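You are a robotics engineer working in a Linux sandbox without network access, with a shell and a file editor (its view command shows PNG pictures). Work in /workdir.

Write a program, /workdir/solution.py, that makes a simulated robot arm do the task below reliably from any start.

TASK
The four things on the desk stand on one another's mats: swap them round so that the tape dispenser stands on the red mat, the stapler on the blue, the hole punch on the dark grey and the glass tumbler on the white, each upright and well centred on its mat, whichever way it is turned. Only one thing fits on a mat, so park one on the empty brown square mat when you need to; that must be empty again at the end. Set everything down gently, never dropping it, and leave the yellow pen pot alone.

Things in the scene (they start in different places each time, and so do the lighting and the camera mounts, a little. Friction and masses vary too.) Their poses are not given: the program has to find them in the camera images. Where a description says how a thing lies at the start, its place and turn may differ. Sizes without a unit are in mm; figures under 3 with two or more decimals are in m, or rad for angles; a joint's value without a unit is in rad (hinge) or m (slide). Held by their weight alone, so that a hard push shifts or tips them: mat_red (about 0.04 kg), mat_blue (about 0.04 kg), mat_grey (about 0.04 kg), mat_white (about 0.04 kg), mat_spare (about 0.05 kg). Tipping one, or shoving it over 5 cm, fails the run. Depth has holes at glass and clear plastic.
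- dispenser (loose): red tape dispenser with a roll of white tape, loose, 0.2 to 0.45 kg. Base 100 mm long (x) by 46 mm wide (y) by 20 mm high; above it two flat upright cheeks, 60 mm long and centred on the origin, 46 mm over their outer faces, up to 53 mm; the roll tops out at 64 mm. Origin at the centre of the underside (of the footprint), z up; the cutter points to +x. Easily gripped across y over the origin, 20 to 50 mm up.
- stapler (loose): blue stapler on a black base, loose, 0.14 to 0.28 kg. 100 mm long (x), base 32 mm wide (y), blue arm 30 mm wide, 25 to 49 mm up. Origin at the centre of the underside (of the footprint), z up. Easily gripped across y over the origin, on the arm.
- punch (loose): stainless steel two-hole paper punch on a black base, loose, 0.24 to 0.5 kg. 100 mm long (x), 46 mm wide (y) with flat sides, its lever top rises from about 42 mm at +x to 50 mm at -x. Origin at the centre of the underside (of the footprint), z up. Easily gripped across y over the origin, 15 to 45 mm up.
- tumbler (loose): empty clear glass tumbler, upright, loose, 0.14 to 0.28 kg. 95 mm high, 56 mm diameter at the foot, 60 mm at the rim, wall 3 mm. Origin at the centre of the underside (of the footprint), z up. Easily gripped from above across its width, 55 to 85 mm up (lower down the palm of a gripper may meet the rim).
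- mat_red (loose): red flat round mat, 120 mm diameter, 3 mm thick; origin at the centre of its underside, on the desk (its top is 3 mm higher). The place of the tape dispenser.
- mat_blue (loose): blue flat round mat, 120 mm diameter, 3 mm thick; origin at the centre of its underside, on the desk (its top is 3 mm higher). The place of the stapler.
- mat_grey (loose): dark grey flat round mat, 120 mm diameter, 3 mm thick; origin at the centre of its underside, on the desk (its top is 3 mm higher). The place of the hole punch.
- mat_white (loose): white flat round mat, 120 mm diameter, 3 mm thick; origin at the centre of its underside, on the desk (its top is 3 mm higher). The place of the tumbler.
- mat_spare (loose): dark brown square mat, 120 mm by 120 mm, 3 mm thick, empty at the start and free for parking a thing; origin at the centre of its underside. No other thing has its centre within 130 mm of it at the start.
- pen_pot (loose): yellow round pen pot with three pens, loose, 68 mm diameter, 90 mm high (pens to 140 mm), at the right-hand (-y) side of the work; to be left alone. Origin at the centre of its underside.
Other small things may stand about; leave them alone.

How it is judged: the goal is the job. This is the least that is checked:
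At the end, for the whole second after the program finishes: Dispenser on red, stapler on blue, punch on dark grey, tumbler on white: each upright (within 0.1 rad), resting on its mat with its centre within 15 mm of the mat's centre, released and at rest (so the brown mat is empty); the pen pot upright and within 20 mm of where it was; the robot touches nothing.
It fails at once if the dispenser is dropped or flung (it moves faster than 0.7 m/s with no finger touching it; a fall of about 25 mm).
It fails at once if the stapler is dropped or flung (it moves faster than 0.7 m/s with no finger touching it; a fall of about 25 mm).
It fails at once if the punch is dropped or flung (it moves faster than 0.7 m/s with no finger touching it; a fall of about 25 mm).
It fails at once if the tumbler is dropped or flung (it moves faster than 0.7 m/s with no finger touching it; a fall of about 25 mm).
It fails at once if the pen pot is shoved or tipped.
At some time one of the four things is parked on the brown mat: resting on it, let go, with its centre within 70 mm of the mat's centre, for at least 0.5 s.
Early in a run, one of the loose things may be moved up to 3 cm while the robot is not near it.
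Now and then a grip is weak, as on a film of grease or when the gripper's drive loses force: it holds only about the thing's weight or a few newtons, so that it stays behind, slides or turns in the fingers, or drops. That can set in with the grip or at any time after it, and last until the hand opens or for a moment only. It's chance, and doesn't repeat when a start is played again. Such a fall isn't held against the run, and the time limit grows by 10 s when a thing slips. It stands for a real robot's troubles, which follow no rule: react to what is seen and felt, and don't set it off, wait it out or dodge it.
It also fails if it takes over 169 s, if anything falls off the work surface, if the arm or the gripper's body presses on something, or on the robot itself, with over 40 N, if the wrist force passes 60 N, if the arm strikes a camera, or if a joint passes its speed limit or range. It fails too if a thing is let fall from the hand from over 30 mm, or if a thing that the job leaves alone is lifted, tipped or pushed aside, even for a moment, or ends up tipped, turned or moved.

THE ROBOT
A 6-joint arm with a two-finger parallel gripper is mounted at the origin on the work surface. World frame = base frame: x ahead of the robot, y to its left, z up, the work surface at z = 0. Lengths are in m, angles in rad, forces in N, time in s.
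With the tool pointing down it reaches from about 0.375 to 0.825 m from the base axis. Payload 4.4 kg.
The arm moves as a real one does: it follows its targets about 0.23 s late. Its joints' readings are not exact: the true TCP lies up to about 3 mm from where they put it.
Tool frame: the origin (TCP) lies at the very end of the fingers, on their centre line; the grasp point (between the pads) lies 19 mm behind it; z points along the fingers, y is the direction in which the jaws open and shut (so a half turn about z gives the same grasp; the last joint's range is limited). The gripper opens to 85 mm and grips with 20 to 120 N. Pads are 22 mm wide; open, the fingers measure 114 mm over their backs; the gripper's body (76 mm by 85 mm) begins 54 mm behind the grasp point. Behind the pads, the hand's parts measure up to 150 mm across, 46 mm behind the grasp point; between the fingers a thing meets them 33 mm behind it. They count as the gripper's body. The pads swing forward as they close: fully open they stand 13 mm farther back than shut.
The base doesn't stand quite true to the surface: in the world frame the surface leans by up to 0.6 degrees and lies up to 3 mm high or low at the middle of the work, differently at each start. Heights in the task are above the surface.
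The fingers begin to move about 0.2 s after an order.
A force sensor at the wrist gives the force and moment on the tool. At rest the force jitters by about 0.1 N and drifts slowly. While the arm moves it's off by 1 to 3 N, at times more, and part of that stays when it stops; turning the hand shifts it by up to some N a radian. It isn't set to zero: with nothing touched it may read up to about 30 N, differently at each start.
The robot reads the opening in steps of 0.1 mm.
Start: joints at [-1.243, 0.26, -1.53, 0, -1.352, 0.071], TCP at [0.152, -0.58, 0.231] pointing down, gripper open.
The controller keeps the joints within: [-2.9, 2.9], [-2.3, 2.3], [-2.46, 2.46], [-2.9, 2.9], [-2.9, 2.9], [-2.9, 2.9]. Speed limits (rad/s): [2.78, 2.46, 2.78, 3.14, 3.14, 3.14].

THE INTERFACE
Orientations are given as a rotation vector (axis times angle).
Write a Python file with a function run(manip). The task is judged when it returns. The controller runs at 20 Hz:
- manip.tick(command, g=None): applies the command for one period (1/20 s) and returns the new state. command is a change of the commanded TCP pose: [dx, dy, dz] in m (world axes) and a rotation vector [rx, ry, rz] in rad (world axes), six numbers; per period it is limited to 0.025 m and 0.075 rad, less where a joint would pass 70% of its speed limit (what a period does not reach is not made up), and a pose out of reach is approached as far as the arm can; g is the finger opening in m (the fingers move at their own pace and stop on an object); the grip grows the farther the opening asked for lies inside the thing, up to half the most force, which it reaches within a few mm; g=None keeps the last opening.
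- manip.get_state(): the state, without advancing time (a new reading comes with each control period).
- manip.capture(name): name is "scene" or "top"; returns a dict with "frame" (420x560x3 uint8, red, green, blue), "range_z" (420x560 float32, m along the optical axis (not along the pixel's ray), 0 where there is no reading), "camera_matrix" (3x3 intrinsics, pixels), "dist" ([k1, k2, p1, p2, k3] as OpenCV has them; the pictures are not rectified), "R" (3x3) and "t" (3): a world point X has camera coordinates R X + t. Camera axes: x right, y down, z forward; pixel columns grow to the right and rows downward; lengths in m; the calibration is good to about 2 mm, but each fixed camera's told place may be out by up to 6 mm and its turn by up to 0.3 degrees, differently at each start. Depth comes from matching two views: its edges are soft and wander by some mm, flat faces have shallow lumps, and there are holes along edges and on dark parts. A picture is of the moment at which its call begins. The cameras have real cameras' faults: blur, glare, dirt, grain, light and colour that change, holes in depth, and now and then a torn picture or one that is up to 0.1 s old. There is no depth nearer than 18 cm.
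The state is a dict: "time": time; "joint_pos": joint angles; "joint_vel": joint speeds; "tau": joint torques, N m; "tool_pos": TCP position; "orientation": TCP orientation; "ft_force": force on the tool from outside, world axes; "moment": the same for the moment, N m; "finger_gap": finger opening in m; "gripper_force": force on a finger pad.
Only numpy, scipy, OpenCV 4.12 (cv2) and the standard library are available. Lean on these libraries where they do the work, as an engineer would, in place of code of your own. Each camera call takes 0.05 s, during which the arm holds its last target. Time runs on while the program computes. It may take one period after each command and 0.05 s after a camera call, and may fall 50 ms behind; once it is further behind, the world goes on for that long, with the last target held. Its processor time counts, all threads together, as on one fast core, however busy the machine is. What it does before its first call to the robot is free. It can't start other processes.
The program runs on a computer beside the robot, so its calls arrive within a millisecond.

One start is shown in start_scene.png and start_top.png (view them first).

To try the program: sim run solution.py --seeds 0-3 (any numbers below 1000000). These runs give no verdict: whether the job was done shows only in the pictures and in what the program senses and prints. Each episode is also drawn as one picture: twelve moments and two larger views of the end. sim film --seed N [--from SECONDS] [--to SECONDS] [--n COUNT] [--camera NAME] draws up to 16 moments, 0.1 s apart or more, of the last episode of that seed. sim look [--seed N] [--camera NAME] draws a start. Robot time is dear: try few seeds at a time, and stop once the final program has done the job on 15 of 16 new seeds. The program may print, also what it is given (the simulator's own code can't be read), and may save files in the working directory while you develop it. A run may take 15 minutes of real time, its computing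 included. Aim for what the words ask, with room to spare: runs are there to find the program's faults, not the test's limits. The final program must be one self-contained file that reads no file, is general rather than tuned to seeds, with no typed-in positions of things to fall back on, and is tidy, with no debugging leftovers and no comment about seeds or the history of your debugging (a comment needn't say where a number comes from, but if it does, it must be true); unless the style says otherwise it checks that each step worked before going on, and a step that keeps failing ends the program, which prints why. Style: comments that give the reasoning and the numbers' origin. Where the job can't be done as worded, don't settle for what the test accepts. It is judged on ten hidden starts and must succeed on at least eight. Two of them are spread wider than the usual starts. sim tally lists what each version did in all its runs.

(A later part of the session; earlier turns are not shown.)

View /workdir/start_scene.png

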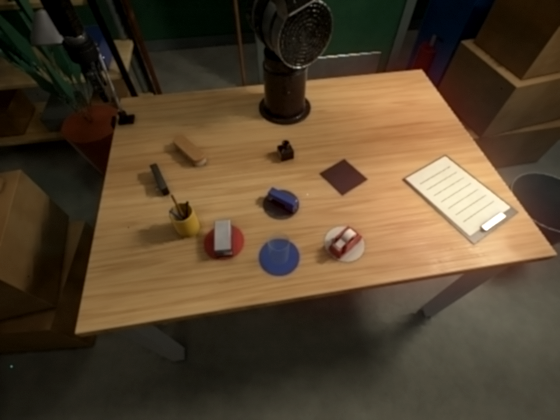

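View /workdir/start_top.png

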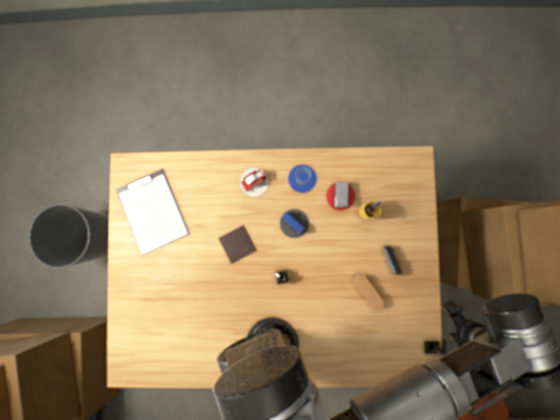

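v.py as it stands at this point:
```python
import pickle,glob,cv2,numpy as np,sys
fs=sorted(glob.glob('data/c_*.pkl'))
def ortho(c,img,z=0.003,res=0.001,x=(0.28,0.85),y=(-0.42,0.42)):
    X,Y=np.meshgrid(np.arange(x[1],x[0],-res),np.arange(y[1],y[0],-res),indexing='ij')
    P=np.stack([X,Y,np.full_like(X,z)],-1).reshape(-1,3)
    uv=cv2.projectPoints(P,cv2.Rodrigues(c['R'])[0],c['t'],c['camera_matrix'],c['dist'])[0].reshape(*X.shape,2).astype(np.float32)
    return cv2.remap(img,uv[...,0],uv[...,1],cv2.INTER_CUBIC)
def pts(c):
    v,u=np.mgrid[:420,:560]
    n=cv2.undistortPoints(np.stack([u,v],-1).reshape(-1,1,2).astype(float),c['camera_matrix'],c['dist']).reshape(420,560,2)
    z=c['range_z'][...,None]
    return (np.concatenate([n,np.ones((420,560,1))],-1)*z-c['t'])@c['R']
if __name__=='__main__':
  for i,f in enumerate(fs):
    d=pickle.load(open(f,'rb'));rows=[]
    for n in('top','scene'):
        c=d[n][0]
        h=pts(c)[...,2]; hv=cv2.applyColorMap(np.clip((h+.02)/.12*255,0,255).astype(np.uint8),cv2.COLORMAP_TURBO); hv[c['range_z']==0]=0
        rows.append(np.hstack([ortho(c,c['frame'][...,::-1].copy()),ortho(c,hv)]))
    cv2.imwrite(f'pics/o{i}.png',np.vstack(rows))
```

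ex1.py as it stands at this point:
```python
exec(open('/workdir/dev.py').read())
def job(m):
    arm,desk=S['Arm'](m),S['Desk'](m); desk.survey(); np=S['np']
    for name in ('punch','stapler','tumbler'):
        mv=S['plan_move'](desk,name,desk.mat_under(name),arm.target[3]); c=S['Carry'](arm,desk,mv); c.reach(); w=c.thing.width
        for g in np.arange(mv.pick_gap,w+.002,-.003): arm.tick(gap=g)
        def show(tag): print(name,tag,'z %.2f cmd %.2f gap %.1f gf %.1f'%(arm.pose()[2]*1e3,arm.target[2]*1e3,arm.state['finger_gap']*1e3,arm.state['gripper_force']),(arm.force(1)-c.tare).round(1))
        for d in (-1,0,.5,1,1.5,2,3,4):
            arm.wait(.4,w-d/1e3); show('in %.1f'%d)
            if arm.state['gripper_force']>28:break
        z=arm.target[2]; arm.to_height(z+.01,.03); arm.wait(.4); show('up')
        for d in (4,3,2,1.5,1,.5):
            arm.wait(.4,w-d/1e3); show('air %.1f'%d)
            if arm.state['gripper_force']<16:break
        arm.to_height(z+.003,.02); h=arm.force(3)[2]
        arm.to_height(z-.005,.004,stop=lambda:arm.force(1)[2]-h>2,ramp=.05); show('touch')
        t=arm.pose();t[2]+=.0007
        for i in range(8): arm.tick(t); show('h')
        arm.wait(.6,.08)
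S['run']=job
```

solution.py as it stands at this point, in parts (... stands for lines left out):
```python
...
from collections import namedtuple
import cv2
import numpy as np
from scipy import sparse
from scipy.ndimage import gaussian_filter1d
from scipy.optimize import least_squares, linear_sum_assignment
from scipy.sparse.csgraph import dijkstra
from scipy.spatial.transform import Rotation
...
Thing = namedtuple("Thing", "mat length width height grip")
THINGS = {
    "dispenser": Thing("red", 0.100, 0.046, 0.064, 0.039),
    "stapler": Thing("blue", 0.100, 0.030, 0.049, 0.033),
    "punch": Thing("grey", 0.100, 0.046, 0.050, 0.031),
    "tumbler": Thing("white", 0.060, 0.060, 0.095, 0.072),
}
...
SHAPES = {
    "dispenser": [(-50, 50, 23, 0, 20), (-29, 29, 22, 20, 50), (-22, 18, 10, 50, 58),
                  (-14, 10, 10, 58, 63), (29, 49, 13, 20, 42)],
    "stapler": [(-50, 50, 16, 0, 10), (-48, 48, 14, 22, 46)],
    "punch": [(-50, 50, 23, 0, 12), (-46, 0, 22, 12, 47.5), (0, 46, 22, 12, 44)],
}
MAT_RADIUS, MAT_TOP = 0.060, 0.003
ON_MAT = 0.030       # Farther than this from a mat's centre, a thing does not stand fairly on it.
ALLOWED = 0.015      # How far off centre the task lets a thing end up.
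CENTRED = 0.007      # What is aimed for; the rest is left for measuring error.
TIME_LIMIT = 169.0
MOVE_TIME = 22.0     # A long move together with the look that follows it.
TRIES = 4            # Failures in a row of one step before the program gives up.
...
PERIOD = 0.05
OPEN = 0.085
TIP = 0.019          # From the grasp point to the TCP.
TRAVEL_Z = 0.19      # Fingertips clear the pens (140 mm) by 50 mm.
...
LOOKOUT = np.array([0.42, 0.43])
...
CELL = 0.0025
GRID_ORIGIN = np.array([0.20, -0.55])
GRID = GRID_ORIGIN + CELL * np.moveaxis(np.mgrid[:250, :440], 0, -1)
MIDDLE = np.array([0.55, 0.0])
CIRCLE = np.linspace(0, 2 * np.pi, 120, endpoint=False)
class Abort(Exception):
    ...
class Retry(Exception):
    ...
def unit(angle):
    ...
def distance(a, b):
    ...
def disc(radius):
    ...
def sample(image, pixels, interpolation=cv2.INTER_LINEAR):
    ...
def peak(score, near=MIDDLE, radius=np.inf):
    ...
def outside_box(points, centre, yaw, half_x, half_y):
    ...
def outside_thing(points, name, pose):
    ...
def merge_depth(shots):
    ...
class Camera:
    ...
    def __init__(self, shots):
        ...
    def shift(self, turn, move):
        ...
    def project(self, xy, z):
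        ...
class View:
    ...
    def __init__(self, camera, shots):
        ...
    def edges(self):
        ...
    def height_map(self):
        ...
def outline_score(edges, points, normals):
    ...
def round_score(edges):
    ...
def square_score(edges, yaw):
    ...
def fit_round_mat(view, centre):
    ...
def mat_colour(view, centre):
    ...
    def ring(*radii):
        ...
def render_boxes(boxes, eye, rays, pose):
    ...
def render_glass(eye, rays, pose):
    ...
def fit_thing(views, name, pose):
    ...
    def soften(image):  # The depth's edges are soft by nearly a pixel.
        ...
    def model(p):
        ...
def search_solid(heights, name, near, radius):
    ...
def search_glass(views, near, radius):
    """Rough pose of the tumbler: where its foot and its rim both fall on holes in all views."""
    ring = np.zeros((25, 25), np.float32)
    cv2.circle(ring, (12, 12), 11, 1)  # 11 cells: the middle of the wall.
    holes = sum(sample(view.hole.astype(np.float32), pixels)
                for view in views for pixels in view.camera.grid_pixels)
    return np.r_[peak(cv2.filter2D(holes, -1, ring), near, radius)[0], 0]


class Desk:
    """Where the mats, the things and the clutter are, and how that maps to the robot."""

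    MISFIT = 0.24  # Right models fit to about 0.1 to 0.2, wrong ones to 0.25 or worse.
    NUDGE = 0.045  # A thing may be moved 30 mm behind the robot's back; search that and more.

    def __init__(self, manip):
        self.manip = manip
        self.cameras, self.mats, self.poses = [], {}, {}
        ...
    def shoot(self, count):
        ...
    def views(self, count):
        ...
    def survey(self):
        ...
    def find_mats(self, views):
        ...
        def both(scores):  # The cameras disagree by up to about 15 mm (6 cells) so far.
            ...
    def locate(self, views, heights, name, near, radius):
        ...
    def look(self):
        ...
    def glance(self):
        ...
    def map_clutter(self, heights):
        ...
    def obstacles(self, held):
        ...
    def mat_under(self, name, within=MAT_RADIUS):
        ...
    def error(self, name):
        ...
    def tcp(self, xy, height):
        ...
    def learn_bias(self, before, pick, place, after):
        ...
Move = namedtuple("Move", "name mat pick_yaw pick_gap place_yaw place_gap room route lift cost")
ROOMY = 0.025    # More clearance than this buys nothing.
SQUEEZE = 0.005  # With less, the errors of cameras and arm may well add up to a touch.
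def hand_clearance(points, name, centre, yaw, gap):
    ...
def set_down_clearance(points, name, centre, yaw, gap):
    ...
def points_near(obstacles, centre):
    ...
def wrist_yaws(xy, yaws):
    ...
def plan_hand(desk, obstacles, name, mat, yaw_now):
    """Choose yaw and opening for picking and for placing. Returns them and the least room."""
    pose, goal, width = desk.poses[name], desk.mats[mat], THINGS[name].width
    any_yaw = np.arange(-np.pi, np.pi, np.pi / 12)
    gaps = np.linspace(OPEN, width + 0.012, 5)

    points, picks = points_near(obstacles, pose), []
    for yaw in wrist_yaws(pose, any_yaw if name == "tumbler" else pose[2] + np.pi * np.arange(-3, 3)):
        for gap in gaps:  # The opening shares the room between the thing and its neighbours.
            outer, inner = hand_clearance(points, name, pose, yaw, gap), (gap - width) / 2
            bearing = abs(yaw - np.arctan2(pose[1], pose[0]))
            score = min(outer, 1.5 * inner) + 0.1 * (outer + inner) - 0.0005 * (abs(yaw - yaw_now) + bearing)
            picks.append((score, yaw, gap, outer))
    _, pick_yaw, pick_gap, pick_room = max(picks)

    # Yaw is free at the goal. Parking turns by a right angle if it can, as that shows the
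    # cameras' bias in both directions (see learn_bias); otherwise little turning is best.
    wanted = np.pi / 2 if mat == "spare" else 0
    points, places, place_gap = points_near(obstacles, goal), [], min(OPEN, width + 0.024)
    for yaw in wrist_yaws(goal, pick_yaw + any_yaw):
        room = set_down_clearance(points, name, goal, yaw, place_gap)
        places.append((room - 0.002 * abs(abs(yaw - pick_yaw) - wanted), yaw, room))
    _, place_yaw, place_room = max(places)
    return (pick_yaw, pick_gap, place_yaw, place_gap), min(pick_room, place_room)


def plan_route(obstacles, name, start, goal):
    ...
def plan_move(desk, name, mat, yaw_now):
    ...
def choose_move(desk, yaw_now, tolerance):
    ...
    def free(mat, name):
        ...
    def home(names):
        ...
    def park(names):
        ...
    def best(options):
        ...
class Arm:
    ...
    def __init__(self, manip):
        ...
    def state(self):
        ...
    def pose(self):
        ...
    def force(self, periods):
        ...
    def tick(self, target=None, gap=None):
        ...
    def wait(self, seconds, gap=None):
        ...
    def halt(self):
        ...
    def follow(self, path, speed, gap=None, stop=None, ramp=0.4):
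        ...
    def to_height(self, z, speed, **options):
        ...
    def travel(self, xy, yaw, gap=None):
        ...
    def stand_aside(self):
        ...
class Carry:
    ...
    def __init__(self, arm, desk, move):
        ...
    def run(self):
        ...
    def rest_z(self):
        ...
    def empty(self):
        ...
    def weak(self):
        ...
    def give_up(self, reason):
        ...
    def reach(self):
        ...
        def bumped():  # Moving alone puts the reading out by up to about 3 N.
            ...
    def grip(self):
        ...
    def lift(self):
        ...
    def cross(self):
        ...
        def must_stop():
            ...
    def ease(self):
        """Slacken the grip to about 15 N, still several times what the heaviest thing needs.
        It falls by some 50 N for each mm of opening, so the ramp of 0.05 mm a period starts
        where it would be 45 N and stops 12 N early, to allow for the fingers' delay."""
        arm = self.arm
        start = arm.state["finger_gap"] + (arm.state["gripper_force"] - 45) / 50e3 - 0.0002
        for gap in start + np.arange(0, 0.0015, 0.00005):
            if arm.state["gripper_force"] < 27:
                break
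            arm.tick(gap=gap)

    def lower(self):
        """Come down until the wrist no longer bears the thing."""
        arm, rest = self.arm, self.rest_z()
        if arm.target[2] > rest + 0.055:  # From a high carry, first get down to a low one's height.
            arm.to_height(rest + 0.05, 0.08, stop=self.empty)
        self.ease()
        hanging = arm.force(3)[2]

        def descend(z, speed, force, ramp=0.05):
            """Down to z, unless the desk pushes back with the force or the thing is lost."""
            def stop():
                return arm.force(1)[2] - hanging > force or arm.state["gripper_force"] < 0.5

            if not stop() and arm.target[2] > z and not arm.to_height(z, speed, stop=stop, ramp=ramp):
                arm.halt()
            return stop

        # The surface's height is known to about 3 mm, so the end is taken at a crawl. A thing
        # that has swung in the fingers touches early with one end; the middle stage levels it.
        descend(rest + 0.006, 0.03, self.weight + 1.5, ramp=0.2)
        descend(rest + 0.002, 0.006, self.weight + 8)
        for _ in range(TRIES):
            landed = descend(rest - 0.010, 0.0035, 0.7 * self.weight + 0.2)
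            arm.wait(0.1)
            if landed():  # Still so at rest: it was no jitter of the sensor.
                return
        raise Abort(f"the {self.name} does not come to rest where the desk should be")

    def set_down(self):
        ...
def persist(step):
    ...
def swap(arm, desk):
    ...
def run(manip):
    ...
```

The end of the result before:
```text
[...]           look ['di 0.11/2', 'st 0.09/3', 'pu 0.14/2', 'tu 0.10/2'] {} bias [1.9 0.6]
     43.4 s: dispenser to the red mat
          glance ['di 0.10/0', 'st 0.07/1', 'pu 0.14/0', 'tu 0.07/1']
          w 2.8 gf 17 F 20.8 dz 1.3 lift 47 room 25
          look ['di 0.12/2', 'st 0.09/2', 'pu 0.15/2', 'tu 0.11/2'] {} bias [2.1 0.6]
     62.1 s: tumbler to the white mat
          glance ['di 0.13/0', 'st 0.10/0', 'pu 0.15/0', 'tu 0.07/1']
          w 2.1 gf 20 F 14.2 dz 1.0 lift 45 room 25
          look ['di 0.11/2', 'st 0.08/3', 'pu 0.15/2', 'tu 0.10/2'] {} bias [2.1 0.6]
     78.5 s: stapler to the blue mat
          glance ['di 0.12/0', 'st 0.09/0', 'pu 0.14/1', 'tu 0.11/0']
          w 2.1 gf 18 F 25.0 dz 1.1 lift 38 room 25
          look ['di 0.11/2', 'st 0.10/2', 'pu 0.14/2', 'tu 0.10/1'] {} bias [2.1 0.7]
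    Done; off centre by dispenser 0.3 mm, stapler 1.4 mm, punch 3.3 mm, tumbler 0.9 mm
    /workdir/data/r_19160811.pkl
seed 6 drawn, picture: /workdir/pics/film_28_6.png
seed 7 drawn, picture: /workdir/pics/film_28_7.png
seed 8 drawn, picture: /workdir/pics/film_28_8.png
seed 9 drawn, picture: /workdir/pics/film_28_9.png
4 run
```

```bash
cd /workdir; python3 - <<'E'
s=open('solution.py').read()
def rep(a,b):
    global s
    assert s.count(a)==1,(s.count(a),a); s=s.replace(a,b)
rep("min(outer, 1.5 * inner) + 0.1","min(outer, inner) + 0.1")
rep("picks.append((score, yaw, gap, outer))","picks.append((score, yaw, gap, min(outer, inner)))")
rep("MISFIT = 0.24  # Right models fit to about 0.1 to 0.2, wrong ones to 0.25 or worse.","MISFIT = 0.28  # A thing that is there fits to 0.2 or better; an empty place gives over 0.6.")
rep('''        """Slacken the grip to about 15 N, still several times what the heaviest thing needs.
        It falls by some 50 N for each mm of opening, so the ramp of 0.05 mm a period starts
        where it would be 45 N and stops 12 N early, to allow for the fingers' delay."""
        arm = self.arm
        start = arm.state["finger_gap"] + (arm.state["gripper_force"] - 45) / 50e3 - 0.0002
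''','''        """Slacken the grip to 10 to 15 N, three times what the thing needs at a friction of 0.5.
        It falls by some 50 N for each mm of opening, so the ramp of 0.05 mm a period starts
        well above that and stops 9 N early, to allow for the fingers' delay."""
        arm, wanted = self.arm, 8 + 1.5 * self.weight
        start = arm.state["finger_gap"] + (arm.state["gripper_force"] - 50) / 50e3
''')
rep('''if arm.state["gripper_force"] < 27:''','''if arm.state["gripper_force"] < wanted + 9:''')
rep('''        descend(rest + 0.006, 0.03, self.weight + 1.5, ramp=0.2)
''','''        for _ in range(2):  # Twice, in case jitter stops the first.
            descend(rest + 0.006, 0.03, 0.7 * self.weight + 0.8, ramp=0.2)
''')
rep("arm.target[2] > z and not","arm.target[2] > z + 0.0005 and not")
open('solution.py','w').write(s)
E
cat > t4.py <<'E'
from solution import *; import pickle,glob
np.set_printoptions(precision=2,suppress=True,linewidth=200)
rng=np.random.default_rng(0)
class M:
    def __init__(s,d,f=None): s.d=d;s.i=0;s.f=f
    def capture(s,n):
        s.i+=1; c=dict(s.d[n][s.i%len(s.d[n])])
        if s.f: c['frame']=s.f[n](c['frame'].astype(float)).clip(0,255).astype(np.uint8)
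        return c
bad=0;n=0;worst=0
for f in sorted(glob.glob('data/c_*.pkl')):
    D=pickle.load(open(f,'rb')); d=Desk(M(D)); d.survey(); d.look()
    for gain,haze in((.45,0),(1.35,0),(.8,70),(1,0)):
        fs={k:(lambda im,g=gain*rng.uniform(.8,1.2,3):im*g+haze+rng.normal(0,3,im.shape)) for k in('top','scene')}
        e=Desk(M(D,fs)); n+=1
        try: e.survey(); e.look(); err=np.array([distance(e.mats[k],d.mats[k]) for k in d.mats])*1e3
        except Exception as x: err=np.array([999.]);print(repr(x))
        if err.max()>3.6: bad+=1; print(f[-8:],gain,haze,err)
print('lighting',bad,n)
def cap(f):
    c=pickle.load(open(f,'rb')); return {k:[x for nn,x in c if nn==k] for k in('top','scene')}
for r in sorted(glob.glob('data/r_191*.pkl')):
    fs=sorted(glob.glob(r[:-4]+'_*.cap')); d=Desk(M(cap(fs[0]))); d.survey(); P={k:v.copy() for k,v in d.poses.items()}; c0=GRID[d.clutter>.1].mean(0)
    res=[]
    for k in THINGS:
        for mag in(.01,.02,.03,.03,.03):
            d.poses={a:b.copy() for a,b in P.items()}; d.poses[k][:2]+=mag*unit(rng.uniform(0,7)); d.doubted=False
            d.manip=M(cap(fs[1])); g=d.glance(); d.manip=M(cap(fs[0])); d.look(); res.append((g,distance(d.poses[k],P[k])*1e3))
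    res=np.array(res); d.manip=M(cap(fs[-1])); d.poses={k:np.r_[d.mats[THINGS[k].mat],0] for k in THINGS}; d.look()
    print(r,'noticed',res[:,0].mean(),'refound',res[:,1].max(),'pot moved',(GRID[d.clutter>.1].mean(0)-c0)*1e3)
E
OMP_NUM_THREADS=1 python3 t4.py
cat > inj.py <<'E'
exec(open('/workdir/dev.py').read())
done=set(); _cross=C.cross
def cross(s):
    m=s.arm.manip; orig=m.tick; k=[0]
    if s.name not in done and s.name in('stapler','tumbler'):
        done.add(s.name)
        def tick(c,g=None):
            k[0]+=1
            if k[0]==14: g=s.held_gap+.0006; print('      INJECT',s.name)
            if k[0]==22: g=s.thing.width-.008
            return orig(c,g)
        m.tick=tick
    try:_cross(s)
    finally: m.tick=orig
C.cross=cross
E
sim run inj.py --seeds 9
```

```text
4018.pkl 0.8 70 [  0.     0.05 540.39 540.15   0.11]
7775.pkl 1.35 0 [0.   0.1  0.02 0.27 3.8 ]
lighting 2 64
data/r_19160811.pkl noticed 1.0 refound 0.0 pot moved [-3.05  6.28]
data/r_19175270.pkl noticed 1.0 refound 0.0 pot moved [ 0.2  -4.51]
data/r_19177062.pkl noticed 1.0 refound 0.0 pot moved [-0.41 -1.69]
data/r_19194159.pkl noticed 1.0 refound 0.0 pot moved [ 2.72 -0.51]
seed 9: ran (120.75 s, 3.35 s of it while the program computed)
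  peaks (forces smoothed over 0.04 s; joint_speed as a share of its limit): {'wrist_N': 19.79, 'joint_speed': 0.49}
  printed:
      1.7 s: stapler to the spare mat
          glance ['di 0.12/1', 'st 0.09/0', 'pu 0.15/1', 'tu 0.10/0']
          INJECT stapler
          w 2.2 gf 0 F 0.2 dz 39.9 lift 38 room 25
             the grip on the stapler went weak
          look ['di 0.11/3', 'st 0.10/2', 'pu 0.14/3', 'tu 0.11/2'] {'stapler': array([-7.2, 14.1])} bias [0. 0.]
     15.6 s: stapler to the spare mat
          glance ['di 0.12/0', 'st 0.11/1', 'pu 0.16/0', 'tu 0.10/0']
          w 2.4 gf 8 F -0.0 dz 0.9 lift 38 room 25
          look ['di 0.11/2', 'st 0.10/1', 'pu 0.14/3', 'tu 0.10/2'] {'stapler': array([6.7, 4.8])} bias [0. 0.]
     32.0 s: punch to the grey mat
          glance ['di 0.12/1', 'st 0.11/0', 'pu 0.12/3', 'tu 0.11/0']
          w 3.6 gf 16 F 13.8 dz -1.2 lift 67 room 20
          look ['di 0.12/1', 'st 0.10/1', 'pu 0.14/1', 'tu 0.10/2'] {'punch': array([1.4, 4.5])} bias [4.2 0.3]
     55.2 s: dispenser to the red mat
          glance ['di 0.10/1', 'st 0.10/1', 'pu 0.16/0', 'tu 0.06/1']
          w 3.0 gf 15 F 17.3 dz 1.2 lift 47 room 20
          look ['di 0.12/2', 'st 0.09/1', 'pu 0.14/2', 'tu 0.10/2'] {} bias [4. 1.]
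     74.0 s: tumbler to the white mat
          glance ['di 0.12/0', 'st 0.10/0', 'pu 0.14/1', 'tu 0.08/1']
          INJECT tumbler
          w 1.4 gf 0 F 0.2 dz 45.7 lift 45 room 13
             the grip on the tumbler went weak
          look ['di 0.12/2', 'st 0.10/1', 'pu 0.15/2', 'tu 0.12/2'] {'tumbler': array([ 5.6, 22.2])} bias [4.  1.7]
     86.1 s: tumbler to the white mat
          glance ['di 0.13/1', 'st 0.10/1', 'pu 0.13/0', 'tu 0.11/0']
          w 1.8 gf 13 F 7.7 dz 0.7 lift 45 room 13
          look ['di 0.12/2', 'st 0.09/1', 'pu 0.14/2', 'tu 0.09/3'] {'tumbler': array([ 0.3, -4.4])} bias [4.  1.7]
    102.8 s: stapler to the blue mat
          glance ['di 0.12/0', 'st 0.10/0', 'pu 0.14/2', 'tu 0.10/0']
          w 2.0 gf 13 F 19.2 dz 1.1 lift 38 room 25
          look ['di 0.12/2', 'st 0.09/2', 'pu 0.14/2', 'tu 0.09/2'] {} bias [ 4.  -0.1]
    Done; off centre by dispenser 0.1 mm, stapler 0.9 mm, punch 4.3 mm, tumbler 4.6 mm
    /workdir/data/r_19608631.pkl
seed 9 drawn, picture: /workdir/pics/film_29_9.png
1 run
```

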